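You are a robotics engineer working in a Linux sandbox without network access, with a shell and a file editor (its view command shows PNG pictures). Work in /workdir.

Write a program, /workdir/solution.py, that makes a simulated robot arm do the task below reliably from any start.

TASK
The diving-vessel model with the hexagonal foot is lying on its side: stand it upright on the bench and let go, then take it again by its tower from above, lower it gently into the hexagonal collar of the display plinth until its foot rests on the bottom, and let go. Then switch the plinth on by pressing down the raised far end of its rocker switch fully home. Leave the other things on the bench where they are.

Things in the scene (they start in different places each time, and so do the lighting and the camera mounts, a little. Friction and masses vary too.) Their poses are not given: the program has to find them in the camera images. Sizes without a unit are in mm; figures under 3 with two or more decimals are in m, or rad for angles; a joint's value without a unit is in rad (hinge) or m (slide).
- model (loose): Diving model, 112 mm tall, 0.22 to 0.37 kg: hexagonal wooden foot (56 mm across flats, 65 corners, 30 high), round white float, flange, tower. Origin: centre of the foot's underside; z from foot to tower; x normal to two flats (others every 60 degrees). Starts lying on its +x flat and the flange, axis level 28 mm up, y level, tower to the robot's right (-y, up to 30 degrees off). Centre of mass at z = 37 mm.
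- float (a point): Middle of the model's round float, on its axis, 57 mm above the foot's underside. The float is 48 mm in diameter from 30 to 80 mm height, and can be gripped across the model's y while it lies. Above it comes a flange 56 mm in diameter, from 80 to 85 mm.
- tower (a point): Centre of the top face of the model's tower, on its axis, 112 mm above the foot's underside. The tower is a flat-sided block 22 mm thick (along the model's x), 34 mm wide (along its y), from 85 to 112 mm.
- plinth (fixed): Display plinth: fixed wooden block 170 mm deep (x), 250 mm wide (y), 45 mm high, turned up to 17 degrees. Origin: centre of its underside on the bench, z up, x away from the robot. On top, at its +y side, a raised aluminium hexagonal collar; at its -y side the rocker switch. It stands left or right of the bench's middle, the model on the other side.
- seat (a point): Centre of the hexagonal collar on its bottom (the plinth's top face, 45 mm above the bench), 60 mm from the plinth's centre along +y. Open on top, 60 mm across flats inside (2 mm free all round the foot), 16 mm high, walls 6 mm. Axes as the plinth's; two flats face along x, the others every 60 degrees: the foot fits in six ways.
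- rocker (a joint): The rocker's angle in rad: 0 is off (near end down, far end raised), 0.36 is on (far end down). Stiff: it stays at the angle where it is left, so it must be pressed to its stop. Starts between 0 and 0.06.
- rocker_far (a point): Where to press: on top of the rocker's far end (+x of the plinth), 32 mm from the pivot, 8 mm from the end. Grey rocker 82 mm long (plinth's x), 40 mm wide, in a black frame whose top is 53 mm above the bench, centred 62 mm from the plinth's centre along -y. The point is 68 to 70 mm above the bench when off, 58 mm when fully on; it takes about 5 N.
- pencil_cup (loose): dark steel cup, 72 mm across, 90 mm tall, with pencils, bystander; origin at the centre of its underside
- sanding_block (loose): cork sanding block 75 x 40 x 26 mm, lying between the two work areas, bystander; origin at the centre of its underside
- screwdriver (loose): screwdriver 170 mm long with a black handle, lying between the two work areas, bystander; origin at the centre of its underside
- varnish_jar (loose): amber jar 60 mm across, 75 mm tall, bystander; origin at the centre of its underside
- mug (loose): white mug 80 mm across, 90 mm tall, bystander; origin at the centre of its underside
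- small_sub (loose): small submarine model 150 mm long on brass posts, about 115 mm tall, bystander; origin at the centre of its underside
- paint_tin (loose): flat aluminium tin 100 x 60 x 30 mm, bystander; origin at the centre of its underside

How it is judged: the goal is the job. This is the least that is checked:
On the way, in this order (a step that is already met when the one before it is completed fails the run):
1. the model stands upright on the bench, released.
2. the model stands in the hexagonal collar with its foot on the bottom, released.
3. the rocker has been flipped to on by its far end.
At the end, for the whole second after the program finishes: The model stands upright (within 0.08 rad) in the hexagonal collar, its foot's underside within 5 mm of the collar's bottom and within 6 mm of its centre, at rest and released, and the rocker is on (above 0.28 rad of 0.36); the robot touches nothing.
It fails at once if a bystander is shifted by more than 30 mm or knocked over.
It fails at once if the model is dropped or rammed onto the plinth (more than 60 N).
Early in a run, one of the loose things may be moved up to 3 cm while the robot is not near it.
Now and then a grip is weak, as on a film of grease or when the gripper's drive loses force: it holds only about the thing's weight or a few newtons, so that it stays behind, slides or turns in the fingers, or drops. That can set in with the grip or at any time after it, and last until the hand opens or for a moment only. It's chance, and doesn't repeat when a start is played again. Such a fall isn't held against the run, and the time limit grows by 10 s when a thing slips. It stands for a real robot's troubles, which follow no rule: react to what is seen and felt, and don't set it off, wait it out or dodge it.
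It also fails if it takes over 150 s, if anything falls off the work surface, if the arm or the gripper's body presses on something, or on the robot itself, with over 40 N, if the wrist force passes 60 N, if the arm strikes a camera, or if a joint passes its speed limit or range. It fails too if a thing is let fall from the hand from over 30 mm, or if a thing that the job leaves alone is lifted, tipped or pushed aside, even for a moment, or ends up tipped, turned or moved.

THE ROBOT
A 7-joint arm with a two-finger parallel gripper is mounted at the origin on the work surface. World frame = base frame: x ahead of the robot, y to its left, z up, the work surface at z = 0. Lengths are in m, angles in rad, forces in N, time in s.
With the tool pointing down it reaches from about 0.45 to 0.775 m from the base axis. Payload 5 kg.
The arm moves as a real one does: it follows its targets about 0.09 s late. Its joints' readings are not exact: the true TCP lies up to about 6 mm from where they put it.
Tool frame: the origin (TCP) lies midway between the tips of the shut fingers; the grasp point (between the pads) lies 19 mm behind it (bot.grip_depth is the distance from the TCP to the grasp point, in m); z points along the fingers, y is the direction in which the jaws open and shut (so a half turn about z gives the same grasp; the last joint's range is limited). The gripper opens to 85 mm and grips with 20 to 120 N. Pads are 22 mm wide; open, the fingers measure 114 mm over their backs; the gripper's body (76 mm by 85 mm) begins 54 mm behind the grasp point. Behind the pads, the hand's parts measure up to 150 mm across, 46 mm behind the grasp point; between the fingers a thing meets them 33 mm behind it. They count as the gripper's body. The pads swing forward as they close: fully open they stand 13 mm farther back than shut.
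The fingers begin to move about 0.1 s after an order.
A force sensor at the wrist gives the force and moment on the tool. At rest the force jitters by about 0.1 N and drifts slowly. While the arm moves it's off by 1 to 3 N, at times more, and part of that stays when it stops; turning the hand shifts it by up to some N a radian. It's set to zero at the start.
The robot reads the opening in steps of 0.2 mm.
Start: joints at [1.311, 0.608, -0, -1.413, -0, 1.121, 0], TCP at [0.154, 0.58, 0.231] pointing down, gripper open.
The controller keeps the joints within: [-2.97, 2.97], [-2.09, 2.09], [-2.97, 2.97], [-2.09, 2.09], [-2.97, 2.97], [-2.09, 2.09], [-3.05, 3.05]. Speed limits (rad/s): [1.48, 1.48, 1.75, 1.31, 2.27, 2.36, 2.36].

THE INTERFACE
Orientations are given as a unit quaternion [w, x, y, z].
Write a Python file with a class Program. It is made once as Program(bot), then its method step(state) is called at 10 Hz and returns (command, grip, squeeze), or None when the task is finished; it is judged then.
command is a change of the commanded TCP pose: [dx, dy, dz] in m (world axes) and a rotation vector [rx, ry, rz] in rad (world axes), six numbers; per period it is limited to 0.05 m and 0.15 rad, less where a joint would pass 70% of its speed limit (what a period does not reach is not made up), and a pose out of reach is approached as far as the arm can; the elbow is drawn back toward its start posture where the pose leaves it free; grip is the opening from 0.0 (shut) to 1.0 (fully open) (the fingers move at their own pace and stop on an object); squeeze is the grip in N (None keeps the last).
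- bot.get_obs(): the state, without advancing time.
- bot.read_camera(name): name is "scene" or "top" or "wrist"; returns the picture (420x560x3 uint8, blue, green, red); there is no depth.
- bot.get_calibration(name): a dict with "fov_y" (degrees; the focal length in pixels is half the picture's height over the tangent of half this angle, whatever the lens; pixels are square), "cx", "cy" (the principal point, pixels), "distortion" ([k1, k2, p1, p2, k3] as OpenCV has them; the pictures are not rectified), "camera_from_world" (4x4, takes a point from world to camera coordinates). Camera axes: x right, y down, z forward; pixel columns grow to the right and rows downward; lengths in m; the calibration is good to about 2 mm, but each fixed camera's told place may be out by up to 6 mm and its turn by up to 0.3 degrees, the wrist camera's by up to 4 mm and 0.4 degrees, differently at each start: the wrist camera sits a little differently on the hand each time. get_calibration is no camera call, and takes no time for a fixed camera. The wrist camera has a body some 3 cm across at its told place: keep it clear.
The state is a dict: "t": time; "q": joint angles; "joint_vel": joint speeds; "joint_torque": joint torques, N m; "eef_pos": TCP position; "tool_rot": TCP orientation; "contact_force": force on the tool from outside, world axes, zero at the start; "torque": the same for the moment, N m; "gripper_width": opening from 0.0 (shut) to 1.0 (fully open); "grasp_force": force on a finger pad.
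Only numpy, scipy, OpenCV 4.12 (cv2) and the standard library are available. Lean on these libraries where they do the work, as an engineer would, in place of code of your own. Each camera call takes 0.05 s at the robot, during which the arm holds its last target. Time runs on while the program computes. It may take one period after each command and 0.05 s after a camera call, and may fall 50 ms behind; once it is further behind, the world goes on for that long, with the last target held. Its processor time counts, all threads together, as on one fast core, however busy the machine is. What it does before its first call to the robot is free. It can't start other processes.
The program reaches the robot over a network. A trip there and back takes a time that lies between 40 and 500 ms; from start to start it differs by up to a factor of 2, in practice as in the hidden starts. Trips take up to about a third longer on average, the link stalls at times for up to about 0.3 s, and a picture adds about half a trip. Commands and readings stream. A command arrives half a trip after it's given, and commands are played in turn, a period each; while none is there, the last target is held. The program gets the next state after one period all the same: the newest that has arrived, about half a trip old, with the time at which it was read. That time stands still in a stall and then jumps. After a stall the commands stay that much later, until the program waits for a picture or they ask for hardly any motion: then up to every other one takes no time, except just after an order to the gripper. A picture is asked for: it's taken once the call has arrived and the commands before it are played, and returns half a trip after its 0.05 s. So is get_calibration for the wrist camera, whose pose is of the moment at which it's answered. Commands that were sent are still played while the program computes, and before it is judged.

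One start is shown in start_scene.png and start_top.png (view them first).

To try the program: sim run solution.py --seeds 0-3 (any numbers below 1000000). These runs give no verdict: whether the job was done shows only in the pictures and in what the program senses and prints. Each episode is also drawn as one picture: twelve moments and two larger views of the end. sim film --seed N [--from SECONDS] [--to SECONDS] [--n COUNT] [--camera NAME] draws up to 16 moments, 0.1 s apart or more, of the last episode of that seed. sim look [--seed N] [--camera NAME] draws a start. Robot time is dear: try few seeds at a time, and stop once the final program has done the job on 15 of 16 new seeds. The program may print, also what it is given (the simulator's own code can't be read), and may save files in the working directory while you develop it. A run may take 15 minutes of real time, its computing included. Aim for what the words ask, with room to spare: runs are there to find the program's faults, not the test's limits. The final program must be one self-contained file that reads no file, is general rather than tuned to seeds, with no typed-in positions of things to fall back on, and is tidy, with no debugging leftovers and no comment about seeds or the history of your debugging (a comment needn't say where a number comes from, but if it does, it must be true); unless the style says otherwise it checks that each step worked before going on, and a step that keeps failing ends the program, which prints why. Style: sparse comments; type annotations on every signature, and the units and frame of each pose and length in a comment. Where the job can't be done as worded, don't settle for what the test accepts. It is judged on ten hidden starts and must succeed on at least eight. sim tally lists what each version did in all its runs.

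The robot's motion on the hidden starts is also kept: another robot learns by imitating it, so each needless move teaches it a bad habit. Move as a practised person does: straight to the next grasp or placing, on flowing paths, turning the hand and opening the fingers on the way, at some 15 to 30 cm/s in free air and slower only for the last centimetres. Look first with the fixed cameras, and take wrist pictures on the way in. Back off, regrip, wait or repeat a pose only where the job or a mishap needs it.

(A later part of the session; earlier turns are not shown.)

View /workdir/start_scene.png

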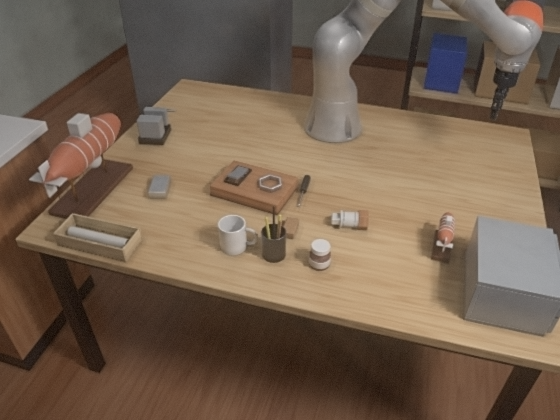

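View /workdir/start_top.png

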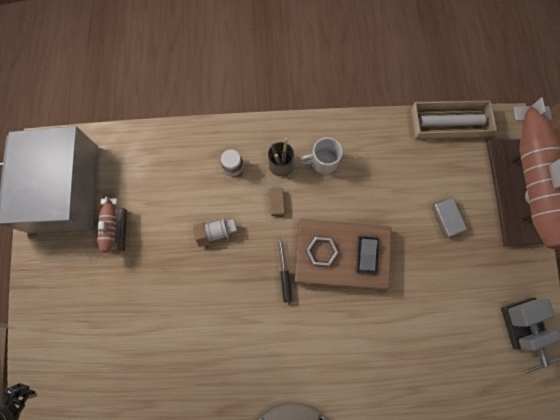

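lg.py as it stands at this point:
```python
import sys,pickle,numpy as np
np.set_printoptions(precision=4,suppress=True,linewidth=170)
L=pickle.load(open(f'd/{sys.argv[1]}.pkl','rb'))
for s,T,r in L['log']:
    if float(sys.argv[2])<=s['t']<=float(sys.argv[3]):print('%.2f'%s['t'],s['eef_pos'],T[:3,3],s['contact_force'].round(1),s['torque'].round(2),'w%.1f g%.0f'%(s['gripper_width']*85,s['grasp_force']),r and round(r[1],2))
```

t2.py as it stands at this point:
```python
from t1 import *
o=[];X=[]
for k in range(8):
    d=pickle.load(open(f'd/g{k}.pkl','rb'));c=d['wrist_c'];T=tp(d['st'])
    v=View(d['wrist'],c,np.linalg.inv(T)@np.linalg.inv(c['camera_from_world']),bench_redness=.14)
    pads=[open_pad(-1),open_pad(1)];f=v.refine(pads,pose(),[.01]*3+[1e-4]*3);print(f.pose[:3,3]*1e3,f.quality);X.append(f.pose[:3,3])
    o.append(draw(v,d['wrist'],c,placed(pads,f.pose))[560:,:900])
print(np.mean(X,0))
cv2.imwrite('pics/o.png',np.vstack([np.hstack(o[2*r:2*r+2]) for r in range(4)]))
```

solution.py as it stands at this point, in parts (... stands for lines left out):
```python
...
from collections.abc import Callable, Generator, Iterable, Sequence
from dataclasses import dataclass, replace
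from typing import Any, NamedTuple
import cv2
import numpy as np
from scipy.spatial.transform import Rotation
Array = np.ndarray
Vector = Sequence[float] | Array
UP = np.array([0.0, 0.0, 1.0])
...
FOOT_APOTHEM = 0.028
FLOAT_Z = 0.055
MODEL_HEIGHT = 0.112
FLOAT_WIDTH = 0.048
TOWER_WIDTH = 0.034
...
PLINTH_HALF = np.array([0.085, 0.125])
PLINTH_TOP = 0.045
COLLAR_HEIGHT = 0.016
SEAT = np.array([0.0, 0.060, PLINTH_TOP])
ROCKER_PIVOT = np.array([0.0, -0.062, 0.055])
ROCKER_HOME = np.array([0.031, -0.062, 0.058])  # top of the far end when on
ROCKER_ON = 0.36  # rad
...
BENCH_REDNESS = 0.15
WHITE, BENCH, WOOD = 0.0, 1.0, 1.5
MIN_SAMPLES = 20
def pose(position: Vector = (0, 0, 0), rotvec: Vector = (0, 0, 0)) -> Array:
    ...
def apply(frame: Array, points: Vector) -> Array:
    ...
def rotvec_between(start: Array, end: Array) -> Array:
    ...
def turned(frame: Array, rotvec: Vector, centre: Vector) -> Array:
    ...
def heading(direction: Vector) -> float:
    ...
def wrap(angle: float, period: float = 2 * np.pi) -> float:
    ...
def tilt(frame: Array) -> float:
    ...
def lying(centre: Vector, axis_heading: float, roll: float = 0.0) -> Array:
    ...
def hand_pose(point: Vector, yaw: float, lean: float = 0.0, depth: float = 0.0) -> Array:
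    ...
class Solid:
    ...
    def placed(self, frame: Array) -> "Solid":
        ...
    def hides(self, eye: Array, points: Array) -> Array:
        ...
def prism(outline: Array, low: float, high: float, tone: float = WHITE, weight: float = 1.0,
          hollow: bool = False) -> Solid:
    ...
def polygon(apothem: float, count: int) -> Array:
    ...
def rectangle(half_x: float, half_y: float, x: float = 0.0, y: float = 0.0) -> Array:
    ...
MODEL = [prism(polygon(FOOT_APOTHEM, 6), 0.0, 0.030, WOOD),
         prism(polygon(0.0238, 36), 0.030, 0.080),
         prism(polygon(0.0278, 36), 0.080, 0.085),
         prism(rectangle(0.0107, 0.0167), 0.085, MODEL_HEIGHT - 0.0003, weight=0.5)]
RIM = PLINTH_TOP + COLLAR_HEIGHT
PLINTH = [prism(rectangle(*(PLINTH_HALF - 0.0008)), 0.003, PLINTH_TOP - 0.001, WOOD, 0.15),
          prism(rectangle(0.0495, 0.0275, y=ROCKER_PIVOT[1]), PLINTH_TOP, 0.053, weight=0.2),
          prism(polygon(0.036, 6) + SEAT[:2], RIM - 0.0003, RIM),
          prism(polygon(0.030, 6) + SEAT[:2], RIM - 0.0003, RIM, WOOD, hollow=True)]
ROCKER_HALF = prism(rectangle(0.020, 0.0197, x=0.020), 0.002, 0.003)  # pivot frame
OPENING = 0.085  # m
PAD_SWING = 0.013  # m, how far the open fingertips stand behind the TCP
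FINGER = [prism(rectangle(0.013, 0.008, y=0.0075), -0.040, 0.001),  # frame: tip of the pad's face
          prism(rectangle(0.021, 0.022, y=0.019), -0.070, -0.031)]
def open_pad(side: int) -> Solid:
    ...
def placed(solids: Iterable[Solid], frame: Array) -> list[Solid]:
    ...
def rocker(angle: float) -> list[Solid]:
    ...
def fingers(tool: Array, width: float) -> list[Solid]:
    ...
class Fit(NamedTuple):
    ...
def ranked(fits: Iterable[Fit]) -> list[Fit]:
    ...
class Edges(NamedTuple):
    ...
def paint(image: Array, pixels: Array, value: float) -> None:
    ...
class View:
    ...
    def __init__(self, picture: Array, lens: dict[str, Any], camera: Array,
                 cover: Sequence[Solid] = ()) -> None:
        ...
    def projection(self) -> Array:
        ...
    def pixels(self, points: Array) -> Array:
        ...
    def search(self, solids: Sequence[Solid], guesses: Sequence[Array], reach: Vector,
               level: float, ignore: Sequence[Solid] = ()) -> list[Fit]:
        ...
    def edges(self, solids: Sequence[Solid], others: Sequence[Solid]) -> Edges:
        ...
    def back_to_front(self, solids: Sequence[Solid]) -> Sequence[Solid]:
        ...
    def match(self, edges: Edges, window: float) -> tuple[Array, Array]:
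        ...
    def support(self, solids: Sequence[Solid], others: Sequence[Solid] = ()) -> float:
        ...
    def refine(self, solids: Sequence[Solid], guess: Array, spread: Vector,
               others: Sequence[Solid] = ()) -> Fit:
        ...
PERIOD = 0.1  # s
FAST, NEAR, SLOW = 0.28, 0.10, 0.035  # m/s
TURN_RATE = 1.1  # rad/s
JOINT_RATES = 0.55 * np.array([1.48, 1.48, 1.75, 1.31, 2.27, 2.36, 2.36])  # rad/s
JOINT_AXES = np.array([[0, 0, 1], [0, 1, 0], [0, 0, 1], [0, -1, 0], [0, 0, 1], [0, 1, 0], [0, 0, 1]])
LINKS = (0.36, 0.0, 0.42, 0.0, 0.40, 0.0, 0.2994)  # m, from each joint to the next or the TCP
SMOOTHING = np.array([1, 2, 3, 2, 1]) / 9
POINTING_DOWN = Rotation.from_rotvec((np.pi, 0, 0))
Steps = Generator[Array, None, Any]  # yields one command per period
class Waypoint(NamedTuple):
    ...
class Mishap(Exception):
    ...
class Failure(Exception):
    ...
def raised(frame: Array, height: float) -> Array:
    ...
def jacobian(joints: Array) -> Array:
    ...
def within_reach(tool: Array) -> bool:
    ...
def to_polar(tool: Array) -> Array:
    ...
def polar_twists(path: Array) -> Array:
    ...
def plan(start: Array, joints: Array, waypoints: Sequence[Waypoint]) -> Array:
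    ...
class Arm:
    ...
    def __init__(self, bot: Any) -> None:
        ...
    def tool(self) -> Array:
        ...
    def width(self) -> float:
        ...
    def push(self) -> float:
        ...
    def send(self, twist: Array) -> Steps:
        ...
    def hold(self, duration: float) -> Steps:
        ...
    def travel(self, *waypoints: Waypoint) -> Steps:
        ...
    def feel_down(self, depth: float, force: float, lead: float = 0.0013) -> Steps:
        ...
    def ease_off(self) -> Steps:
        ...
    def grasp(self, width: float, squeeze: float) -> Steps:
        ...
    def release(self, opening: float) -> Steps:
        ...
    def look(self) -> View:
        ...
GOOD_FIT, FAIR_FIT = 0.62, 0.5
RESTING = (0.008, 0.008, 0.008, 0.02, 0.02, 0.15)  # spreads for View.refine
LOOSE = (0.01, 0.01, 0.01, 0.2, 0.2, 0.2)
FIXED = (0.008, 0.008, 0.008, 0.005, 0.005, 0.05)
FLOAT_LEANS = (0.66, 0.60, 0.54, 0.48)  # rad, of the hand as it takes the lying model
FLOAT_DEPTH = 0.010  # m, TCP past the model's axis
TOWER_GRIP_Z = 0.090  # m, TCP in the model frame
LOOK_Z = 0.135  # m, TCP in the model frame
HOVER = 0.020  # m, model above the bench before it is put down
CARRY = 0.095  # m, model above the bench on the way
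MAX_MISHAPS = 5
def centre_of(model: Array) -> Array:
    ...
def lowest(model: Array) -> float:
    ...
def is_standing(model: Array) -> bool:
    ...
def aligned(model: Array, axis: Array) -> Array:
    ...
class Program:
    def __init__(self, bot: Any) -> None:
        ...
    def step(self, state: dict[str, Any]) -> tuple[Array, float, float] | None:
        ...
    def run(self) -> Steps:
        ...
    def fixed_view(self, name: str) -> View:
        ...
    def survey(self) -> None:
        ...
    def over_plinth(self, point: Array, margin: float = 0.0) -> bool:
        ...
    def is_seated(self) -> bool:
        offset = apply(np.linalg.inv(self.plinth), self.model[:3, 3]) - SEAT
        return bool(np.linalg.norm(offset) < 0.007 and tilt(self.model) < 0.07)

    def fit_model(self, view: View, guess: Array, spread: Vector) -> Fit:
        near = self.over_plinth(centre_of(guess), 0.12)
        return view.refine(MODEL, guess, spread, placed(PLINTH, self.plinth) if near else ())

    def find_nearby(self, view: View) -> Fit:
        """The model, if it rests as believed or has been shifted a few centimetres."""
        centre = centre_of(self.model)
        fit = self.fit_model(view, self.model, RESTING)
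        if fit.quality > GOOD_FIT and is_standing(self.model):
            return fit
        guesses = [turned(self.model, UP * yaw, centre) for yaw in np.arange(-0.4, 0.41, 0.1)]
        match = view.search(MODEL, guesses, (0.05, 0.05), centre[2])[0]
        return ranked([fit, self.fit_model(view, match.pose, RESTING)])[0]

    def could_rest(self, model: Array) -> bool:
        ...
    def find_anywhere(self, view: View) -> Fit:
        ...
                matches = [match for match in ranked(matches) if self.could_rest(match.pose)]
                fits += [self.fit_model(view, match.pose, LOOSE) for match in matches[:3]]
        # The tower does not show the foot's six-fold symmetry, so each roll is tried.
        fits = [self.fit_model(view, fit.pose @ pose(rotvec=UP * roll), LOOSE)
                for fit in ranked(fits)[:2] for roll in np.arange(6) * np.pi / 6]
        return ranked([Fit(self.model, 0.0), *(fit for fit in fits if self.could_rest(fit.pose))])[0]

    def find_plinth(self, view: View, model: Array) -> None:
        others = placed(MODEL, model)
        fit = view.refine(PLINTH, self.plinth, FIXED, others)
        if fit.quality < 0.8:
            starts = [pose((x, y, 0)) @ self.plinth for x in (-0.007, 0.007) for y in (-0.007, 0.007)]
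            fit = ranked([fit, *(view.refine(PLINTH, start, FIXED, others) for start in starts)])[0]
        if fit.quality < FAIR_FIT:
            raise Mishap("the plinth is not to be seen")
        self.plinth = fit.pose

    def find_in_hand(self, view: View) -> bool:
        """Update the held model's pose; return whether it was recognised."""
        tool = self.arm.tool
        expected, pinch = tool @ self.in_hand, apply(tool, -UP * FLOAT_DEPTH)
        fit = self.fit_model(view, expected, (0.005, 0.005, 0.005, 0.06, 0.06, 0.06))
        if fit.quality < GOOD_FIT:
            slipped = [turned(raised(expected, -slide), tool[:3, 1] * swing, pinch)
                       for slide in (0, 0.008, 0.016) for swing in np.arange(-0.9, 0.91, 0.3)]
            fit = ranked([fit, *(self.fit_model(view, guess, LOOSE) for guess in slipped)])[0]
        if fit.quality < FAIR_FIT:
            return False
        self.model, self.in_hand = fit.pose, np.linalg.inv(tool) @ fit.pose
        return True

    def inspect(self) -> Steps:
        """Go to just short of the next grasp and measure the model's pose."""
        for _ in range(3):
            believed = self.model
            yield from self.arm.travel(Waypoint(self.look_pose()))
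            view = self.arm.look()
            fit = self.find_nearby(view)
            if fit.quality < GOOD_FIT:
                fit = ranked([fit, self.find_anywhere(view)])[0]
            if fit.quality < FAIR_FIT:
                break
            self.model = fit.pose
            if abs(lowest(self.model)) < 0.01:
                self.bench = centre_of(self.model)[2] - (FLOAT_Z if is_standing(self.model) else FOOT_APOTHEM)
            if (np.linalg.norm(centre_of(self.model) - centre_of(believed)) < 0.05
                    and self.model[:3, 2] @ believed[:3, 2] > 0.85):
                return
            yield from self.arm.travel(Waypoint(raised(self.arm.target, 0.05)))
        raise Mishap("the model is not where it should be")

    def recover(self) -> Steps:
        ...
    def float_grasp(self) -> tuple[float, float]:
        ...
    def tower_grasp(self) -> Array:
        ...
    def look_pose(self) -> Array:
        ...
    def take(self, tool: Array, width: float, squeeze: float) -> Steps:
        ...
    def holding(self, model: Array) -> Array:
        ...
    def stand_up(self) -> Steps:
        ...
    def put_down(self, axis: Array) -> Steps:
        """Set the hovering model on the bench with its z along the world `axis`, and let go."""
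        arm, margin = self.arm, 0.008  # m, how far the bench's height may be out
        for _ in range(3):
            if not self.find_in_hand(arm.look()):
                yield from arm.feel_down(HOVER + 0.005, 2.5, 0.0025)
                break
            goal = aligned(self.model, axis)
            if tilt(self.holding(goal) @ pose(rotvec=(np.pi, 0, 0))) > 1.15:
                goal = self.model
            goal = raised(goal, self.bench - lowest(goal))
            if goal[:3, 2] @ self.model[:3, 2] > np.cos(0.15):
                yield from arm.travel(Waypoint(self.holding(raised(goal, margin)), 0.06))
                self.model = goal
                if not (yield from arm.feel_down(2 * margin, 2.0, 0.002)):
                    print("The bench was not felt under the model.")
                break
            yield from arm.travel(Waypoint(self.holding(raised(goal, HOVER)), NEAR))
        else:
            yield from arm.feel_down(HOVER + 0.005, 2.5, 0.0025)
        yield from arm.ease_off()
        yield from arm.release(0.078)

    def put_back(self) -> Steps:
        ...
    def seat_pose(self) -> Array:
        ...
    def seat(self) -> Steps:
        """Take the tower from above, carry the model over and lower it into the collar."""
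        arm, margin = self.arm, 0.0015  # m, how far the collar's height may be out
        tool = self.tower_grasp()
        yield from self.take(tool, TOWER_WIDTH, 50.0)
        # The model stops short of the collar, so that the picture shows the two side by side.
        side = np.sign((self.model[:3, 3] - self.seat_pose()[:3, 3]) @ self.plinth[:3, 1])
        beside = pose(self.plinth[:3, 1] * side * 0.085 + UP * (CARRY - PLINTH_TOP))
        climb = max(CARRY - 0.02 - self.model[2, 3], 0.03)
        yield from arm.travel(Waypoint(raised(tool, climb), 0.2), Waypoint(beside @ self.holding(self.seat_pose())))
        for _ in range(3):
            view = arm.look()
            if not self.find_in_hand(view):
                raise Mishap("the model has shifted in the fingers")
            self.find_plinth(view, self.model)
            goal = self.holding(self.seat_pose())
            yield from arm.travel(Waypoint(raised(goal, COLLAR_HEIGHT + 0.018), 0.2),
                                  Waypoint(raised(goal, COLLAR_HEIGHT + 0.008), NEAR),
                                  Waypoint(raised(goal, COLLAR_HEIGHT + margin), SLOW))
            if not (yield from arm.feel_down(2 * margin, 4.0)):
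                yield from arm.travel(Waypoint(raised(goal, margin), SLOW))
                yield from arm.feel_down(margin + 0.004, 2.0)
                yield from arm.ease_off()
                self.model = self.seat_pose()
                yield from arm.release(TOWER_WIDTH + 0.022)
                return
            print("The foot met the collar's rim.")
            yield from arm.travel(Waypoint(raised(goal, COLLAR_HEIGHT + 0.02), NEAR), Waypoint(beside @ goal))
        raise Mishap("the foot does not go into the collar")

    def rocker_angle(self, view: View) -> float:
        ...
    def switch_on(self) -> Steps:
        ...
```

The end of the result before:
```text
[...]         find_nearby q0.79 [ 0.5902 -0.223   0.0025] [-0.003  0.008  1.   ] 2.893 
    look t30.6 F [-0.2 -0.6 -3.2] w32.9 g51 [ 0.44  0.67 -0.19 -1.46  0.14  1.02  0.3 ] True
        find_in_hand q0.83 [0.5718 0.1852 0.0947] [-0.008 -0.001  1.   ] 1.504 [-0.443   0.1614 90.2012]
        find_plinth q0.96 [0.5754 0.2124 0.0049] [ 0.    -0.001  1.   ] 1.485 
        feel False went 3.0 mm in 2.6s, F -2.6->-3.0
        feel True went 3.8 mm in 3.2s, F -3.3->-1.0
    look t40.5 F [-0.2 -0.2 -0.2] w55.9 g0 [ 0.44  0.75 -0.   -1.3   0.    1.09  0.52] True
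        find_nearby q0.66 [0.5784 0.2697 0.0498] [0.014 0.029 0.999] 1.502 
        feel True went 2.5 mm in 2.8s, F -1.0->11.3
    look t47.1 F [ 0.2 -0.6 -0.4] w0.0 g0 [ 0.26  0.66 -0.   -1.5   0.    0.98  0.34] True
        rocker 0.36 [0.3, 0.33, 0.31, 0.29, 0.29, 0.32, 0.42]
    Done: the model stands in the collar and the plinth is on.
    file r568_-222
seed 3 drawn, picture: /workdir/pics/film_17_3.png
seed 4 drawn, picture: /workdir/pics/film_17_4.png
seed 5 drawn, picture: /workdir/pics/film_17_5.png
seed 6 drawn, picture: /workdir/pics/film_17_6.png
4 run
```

```bash
cd /workdir; python3 lg.py r568_-222 19 22.3; cat > t6.py <<'E'
from solution import *
import pickle
o=[]
for n in('r538_154','r520_-240','r566_186','r568_-222'):
    L=pickle.load(open(f'd/{n}.pkl','rb'))['pics'];P=[p['find_plinth'] for p in L if 'find_plinth' in p][-1];p=L[-1]
    v=View(*p['raw'],fingers(p['tool'],p['width']));k=4;im=cv2.resize(cv2.undistort(p['raw'][0],v.matrix,p['raw'][1]['distortion']),None,fx=k,fy=k,interpolation=2);im=cv2.convertScaleAbs(im,alpha=1.3)
    for S,col in((PLINTH,(0,255,0)),(rocker(.36),(0,0,255))):
        for u in v.edges(placed(S,P),()).pixels: cv2.circle(im,tuple(np.int32(((u+.5)*k-.5)*16)),24,col,-1,shift=4)
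    c=np.int32(v.pixels(apply(P,[ROCKER_PIVOT]))[0]*k);o.append(im[c[1]-400:c[1]+400,c[0]-250:c[0]+250])
cv2.imwrite('pics/o.png',np.hstack(o))
E
python3 t6.py
cat > t7.py <<'E'
from solution import *
import pickle
np.set_printoptions(precision=1,suppress=True,linewidth=190)
D=[]
for n in('r526_-206','r538_154','r520_-240','r566_186','r568_-222'):
    L=pickle.load(open(f'd/{n}.pkl','rb'))['pics'];P=L[3].get('find_plinth',None)
    if P is None: L=L[:3]+L[5:];P=L[3]['find_plinth']
    for i,k in enumerate(('find_nearby','find_in_hand','find_nearby','find_in_hand','find_nearby')):
        p=L[i];D.append((View(*p['raw'],fingers(p['tool'],p['width'])),p[k],RESTING if k=='find_nearby' else (.005,)*3+(.06,)*3,placed(PLINTH,P) if i>2 else ()))
def shape(p):
    p=p/1e3
    return [prism(polygon(p[0],6),p[1],p[2],WOOD),prism(polygon(p[3],36),p[2],.08),prism(polygon(p[4],36),.08,.085),prism(rectangle(p[5],p[6]),.085,p[7],weight=.5)]
def ev(p):
    S=shape(p);return [v.refine(S,T,s,o) for v,T,s,o in D]
def show(p):
    F=ev(p);q=np.array([f.quality for f in F]).reshape(-1,5);print(p,(q.mean(0)*100));print(np.array([f.pose[2,3]*1e3 for f in F]).reshape(-1,5).T.ravel());return q.mean()
p=np.array([28,0,30,23.8,27.8,10.7,16.7,111.7]);best=show(p)
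for h in(.4,.4,.2):
    for i in range(8):
        for s in(-1,1):
            q=p.copy();q[i]+=s*h;e=np.mean([f.quality for f in ev(q)])
            if e>best:best,p=e,q;break
    show(p)
E
python3 t7.py
```

View /workdir/pics/o.png

```text
19.03 [ 0.5902 -0.2218  0.1026] [ 0.5902 -0.2218  0.0938] [-0.5  0.9 -0.6] [ 0.02  0.01 -0.  ] w62.0 g0 0.0
19.13 [ 0.5901 -0.2218  0.0972] [ 0.5902 -0.2218  0.0938] [-0.4  0.1 -0.5] [ 0.02 -0.    0.01] w62.0 g0 0.0
19.25 [ 0.5901 -0.2218  0.0944] [ 0.5902 -0.2218  0.0938] [-0.1  0.2 -0.4] [-0.   -0.01  0.01] w62.0 g0 0.0
19.35 [ 0.5902 -0.2218  0.0938] [ 0.5902 -0.2218  0.0938] [ 0.  -0.   0.2] [-0.   -0.    0.01] w62.0 g0 0.0
19.36 [ 0.5902 -0.2218  0.0938] [ 0.5902 -0.2218  0.0938] [0.  0.1 0.3] [-0.01  0.    0.01] w62.0 g0 0.0
19.46 [ 0.5902 -0.2218  0.0938] [ 0.5902 -0.2218  0.0938] [0.3 0.2 0.2] [-0.02 -0.01  0.  ] w50.2 g0 0.0
19.56 [ 0.5902 -0.2218  0.0938] [ 0.5902 -0.2218  0.0938] [ 0.3 -0.   0.2] [-0.01 -0.01 -0.  ] w35.1 g0 0.0
19.77 [ 0.5903 -0.2219  0.0939] [ 0.5902 -0.2218  0.096 ] [-0.4 -1.9  3.8] [-0.38 -0.03 -0.01] w32.9 g51 0.0
19.89 [ 0.5903 -0.2219  0.0938] [ 0.5902 -0.2218  0.1026] [ 0.3 -1.1  1.2] [-0.22 -0.12 -0.  ] w33.5 g18 0.0
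19.99 [ 0.5903 -0.2219  0.0938] [ 0.5902 -0.2218  0.116 ] [ 0.6 -1.   1.1] [-0.24 -0.13  0.  ] w33.5 g17 0.0
20.09 [ 0.5903 -0.2219  0.0938] [ 0.5906 -0.2205  0.1328] [ 0.5 -1.   1.1] [-0.23 -0.14  0.01] w33.5 g17 0.0
20.15 [ 0.5903 -0.2219  0.0938] [ 0.5922 -0.2149  0.149 ] [ 0.5 -0.6  1.4] [-0.22 -0.14  0.01] w33.5 g17 0.0
20.15 [ 0.5903 -0.2219  0.0938] [ 0.5958 -0.202   0.16  ] [ 0.5 -0.6  1.4] [-0.22 -0.14  0.01] w33.5 g17 0.0
20.36 [ 0.5903 -0.2219  0.0938] [ 0.6009 -0.1812  0.1657] [ 0.5 -1.1  1.3] [-0.24 -0.14 -0.01] w33.5 g17 0.0
20.49 [ 0.5902 -0.2218  0.095 ] [ 0.6061 -0.1555  0.1682] [ 0.5  0.2 -0.4] [-0.06 -0.2  -0.02] w33.5 g16 0.0
20.59 [ 0.5902 -0.2218  0.0959] [ 0.6105 -0.1279  0.1696] [ 0.7 -0.2 -0.6] [-0.06 -0.18 -0.02] w33.5 g16 0.0
20.66 [ 0.5902 -0.2218  0.0966] [ 0.6137 -0.1001  0.1709] [ 0.8 -0.1 -3.1] [-0.09 -0.27 -0.02] w33.5 g15 0.0
20.73 [ 0.5901 -0.2217  0.1005] [ 0.6156 -0.0723  0.1722] [ 0.5  0.1 -2.5] [-0.05 -0.22 -0.02] w33.5 g14 0.0
20.83 [ 0.5901 -0.2217  0.1114] [ 0.6163 -0.0446  0.1735] [ 0.2 -0.7 -1.5] [-0.04 -0.09  0.01] w33.3 g15 0.0
20.98 [ 0.591  -0.2193  0.1351] [ 0.6163 -0.0475  0.1743] [-0.9 -0.2  0.4] [-0.06  0.03  0.01] w12.7 g0 1.0
21.08 [ 0.5931 -0.2124  0.1501] [ 0.6162 -0.0565  0.1767] [-0.1 -1.3  0.9] [-0.06  0.02 -0.01] w0.2 g0 1.0
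21.18 [ 0.5969 -0.1983  0.1603] [ 0.6156 -0.0744  0.1814] [-1.  -1.5  0.3] [-0.07  0.03 -0.02] w0.0 g0 1.0
21.28 [ 0.6019 -0.177   0.1658] [ 0.6139 -0.0983  0.1878] [-0.3 -0.2 -0.2] [-0.06  0.    0.01] w0.0 g0 1.0
21.41 [ 0.6081 -0.1445  0.1687] [ 0.6109 -0.1252  0.1949] [ 0.5 -0.6  0.3] [-0.04 -0.03 -0.01] w0.0 g0 1.0
21.51 [ 0.612  -0.1168  0.1701] [ 0.6068 -0.152   0.202 ] [ 1.2  0.2 -0.5] [ 0.   -0.03  0.01] w0.0 g0 1.0
21.54 [ 0.613  -0.1076  0.1705] [ 0.6018 -0.1772  0.2087] [ 0.3 -0.3  0.2] [ 0.   -0.03 -0.  ] w0.0 g0 1.0
21.64 [ 0.6153 -0.0798  0.1718] [ 0.5968 -0.1981  0.2143] [ 0.1 -0.1  0.4] [-0.03 -0.01  0.  ] w0.0 g0 1.0
21.74 [ 0.6163 -0.0531  0.1732] [ 0.5932 -0.2116  0.2179] [-0.4  7.5  1. ] [ 0.41 -0.01 -0.03] w0.0 g0 1.0
21.85 [ 0.6164 -0.0473  0.1743] [ 0.5914 -0.2177  0.2196] [ 0.3  2.6 -0. ] [ 0.13 -0.01  0.  ] w7.1 g0 1.0
21.95 [ 0.6162 -0.0553  0.1764] [ 0.591  -0.2193  0.22  ] [ 0.4  3.6 -0.3] [0.14 0.02 0.  ] w22.0 g0 1.0
22.07 [ 0.6154 -0.0766  0.182 ] [ 0.5909 -0.2194  0.2184] [-0.2  1.4 -0.3] [ 0.08  0.01 -0.01] w40.6 g0 1.0
[ 28.    0.   30.   23.8  27.8  10.7  16.7 111.7] [81.2 72.6 72.6 80.7 71.7]
[29.7 28.  27.3 28.4 30.6 20.4 19.2 16.9 18.7 20.2  3.   2.7  2.9  3.2  3.8 93.2 94.1 93.8 93.7 94.6 50.5 50.2 50.  49.9 49.9]
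[ 28.   -0.4  30.   23.8  27.8  10.7  16.7 111.7] [80.2 74.2 72.9 80.7 72.5]
[29.3 27.6 26.6 27.9 30.2 20.4 19.4 17.  18.7 20.2  3.   2.6  2.8  3.2  3.8 93.2 94.1 94.1 93.8 94.7 50.5 49.8 50.  49.9 49.8]
[ 28.   -0.4  30.   23.8  27.8  10.7  16.7 111.7] [80.2 74.2 72.9 80.7 72.5]
[29.3 27.6 26.6 27.9 30.2 20.4 19.4 17.  18.7 20.2  3.   2.6  2.8  3.2  3.8 93.2 94.1 94.1 93.8 94.7 50.5 49.8 50.  49.9 49.8]
[ 27.8  -0.2  30.   23.8  27.8  10.5  16.9 111.5] [81.9 74.  72.8 79.9 73.8]
[29.9 28.3 27.4 28.6 30.8 20.3 19.4 17.  18.9 20.3  2.9  2.9  2.7  3.3  4.  93.9 94.7 94.4 94.3 95.1 50.5 50.  50.1 50.1 50.1]
```

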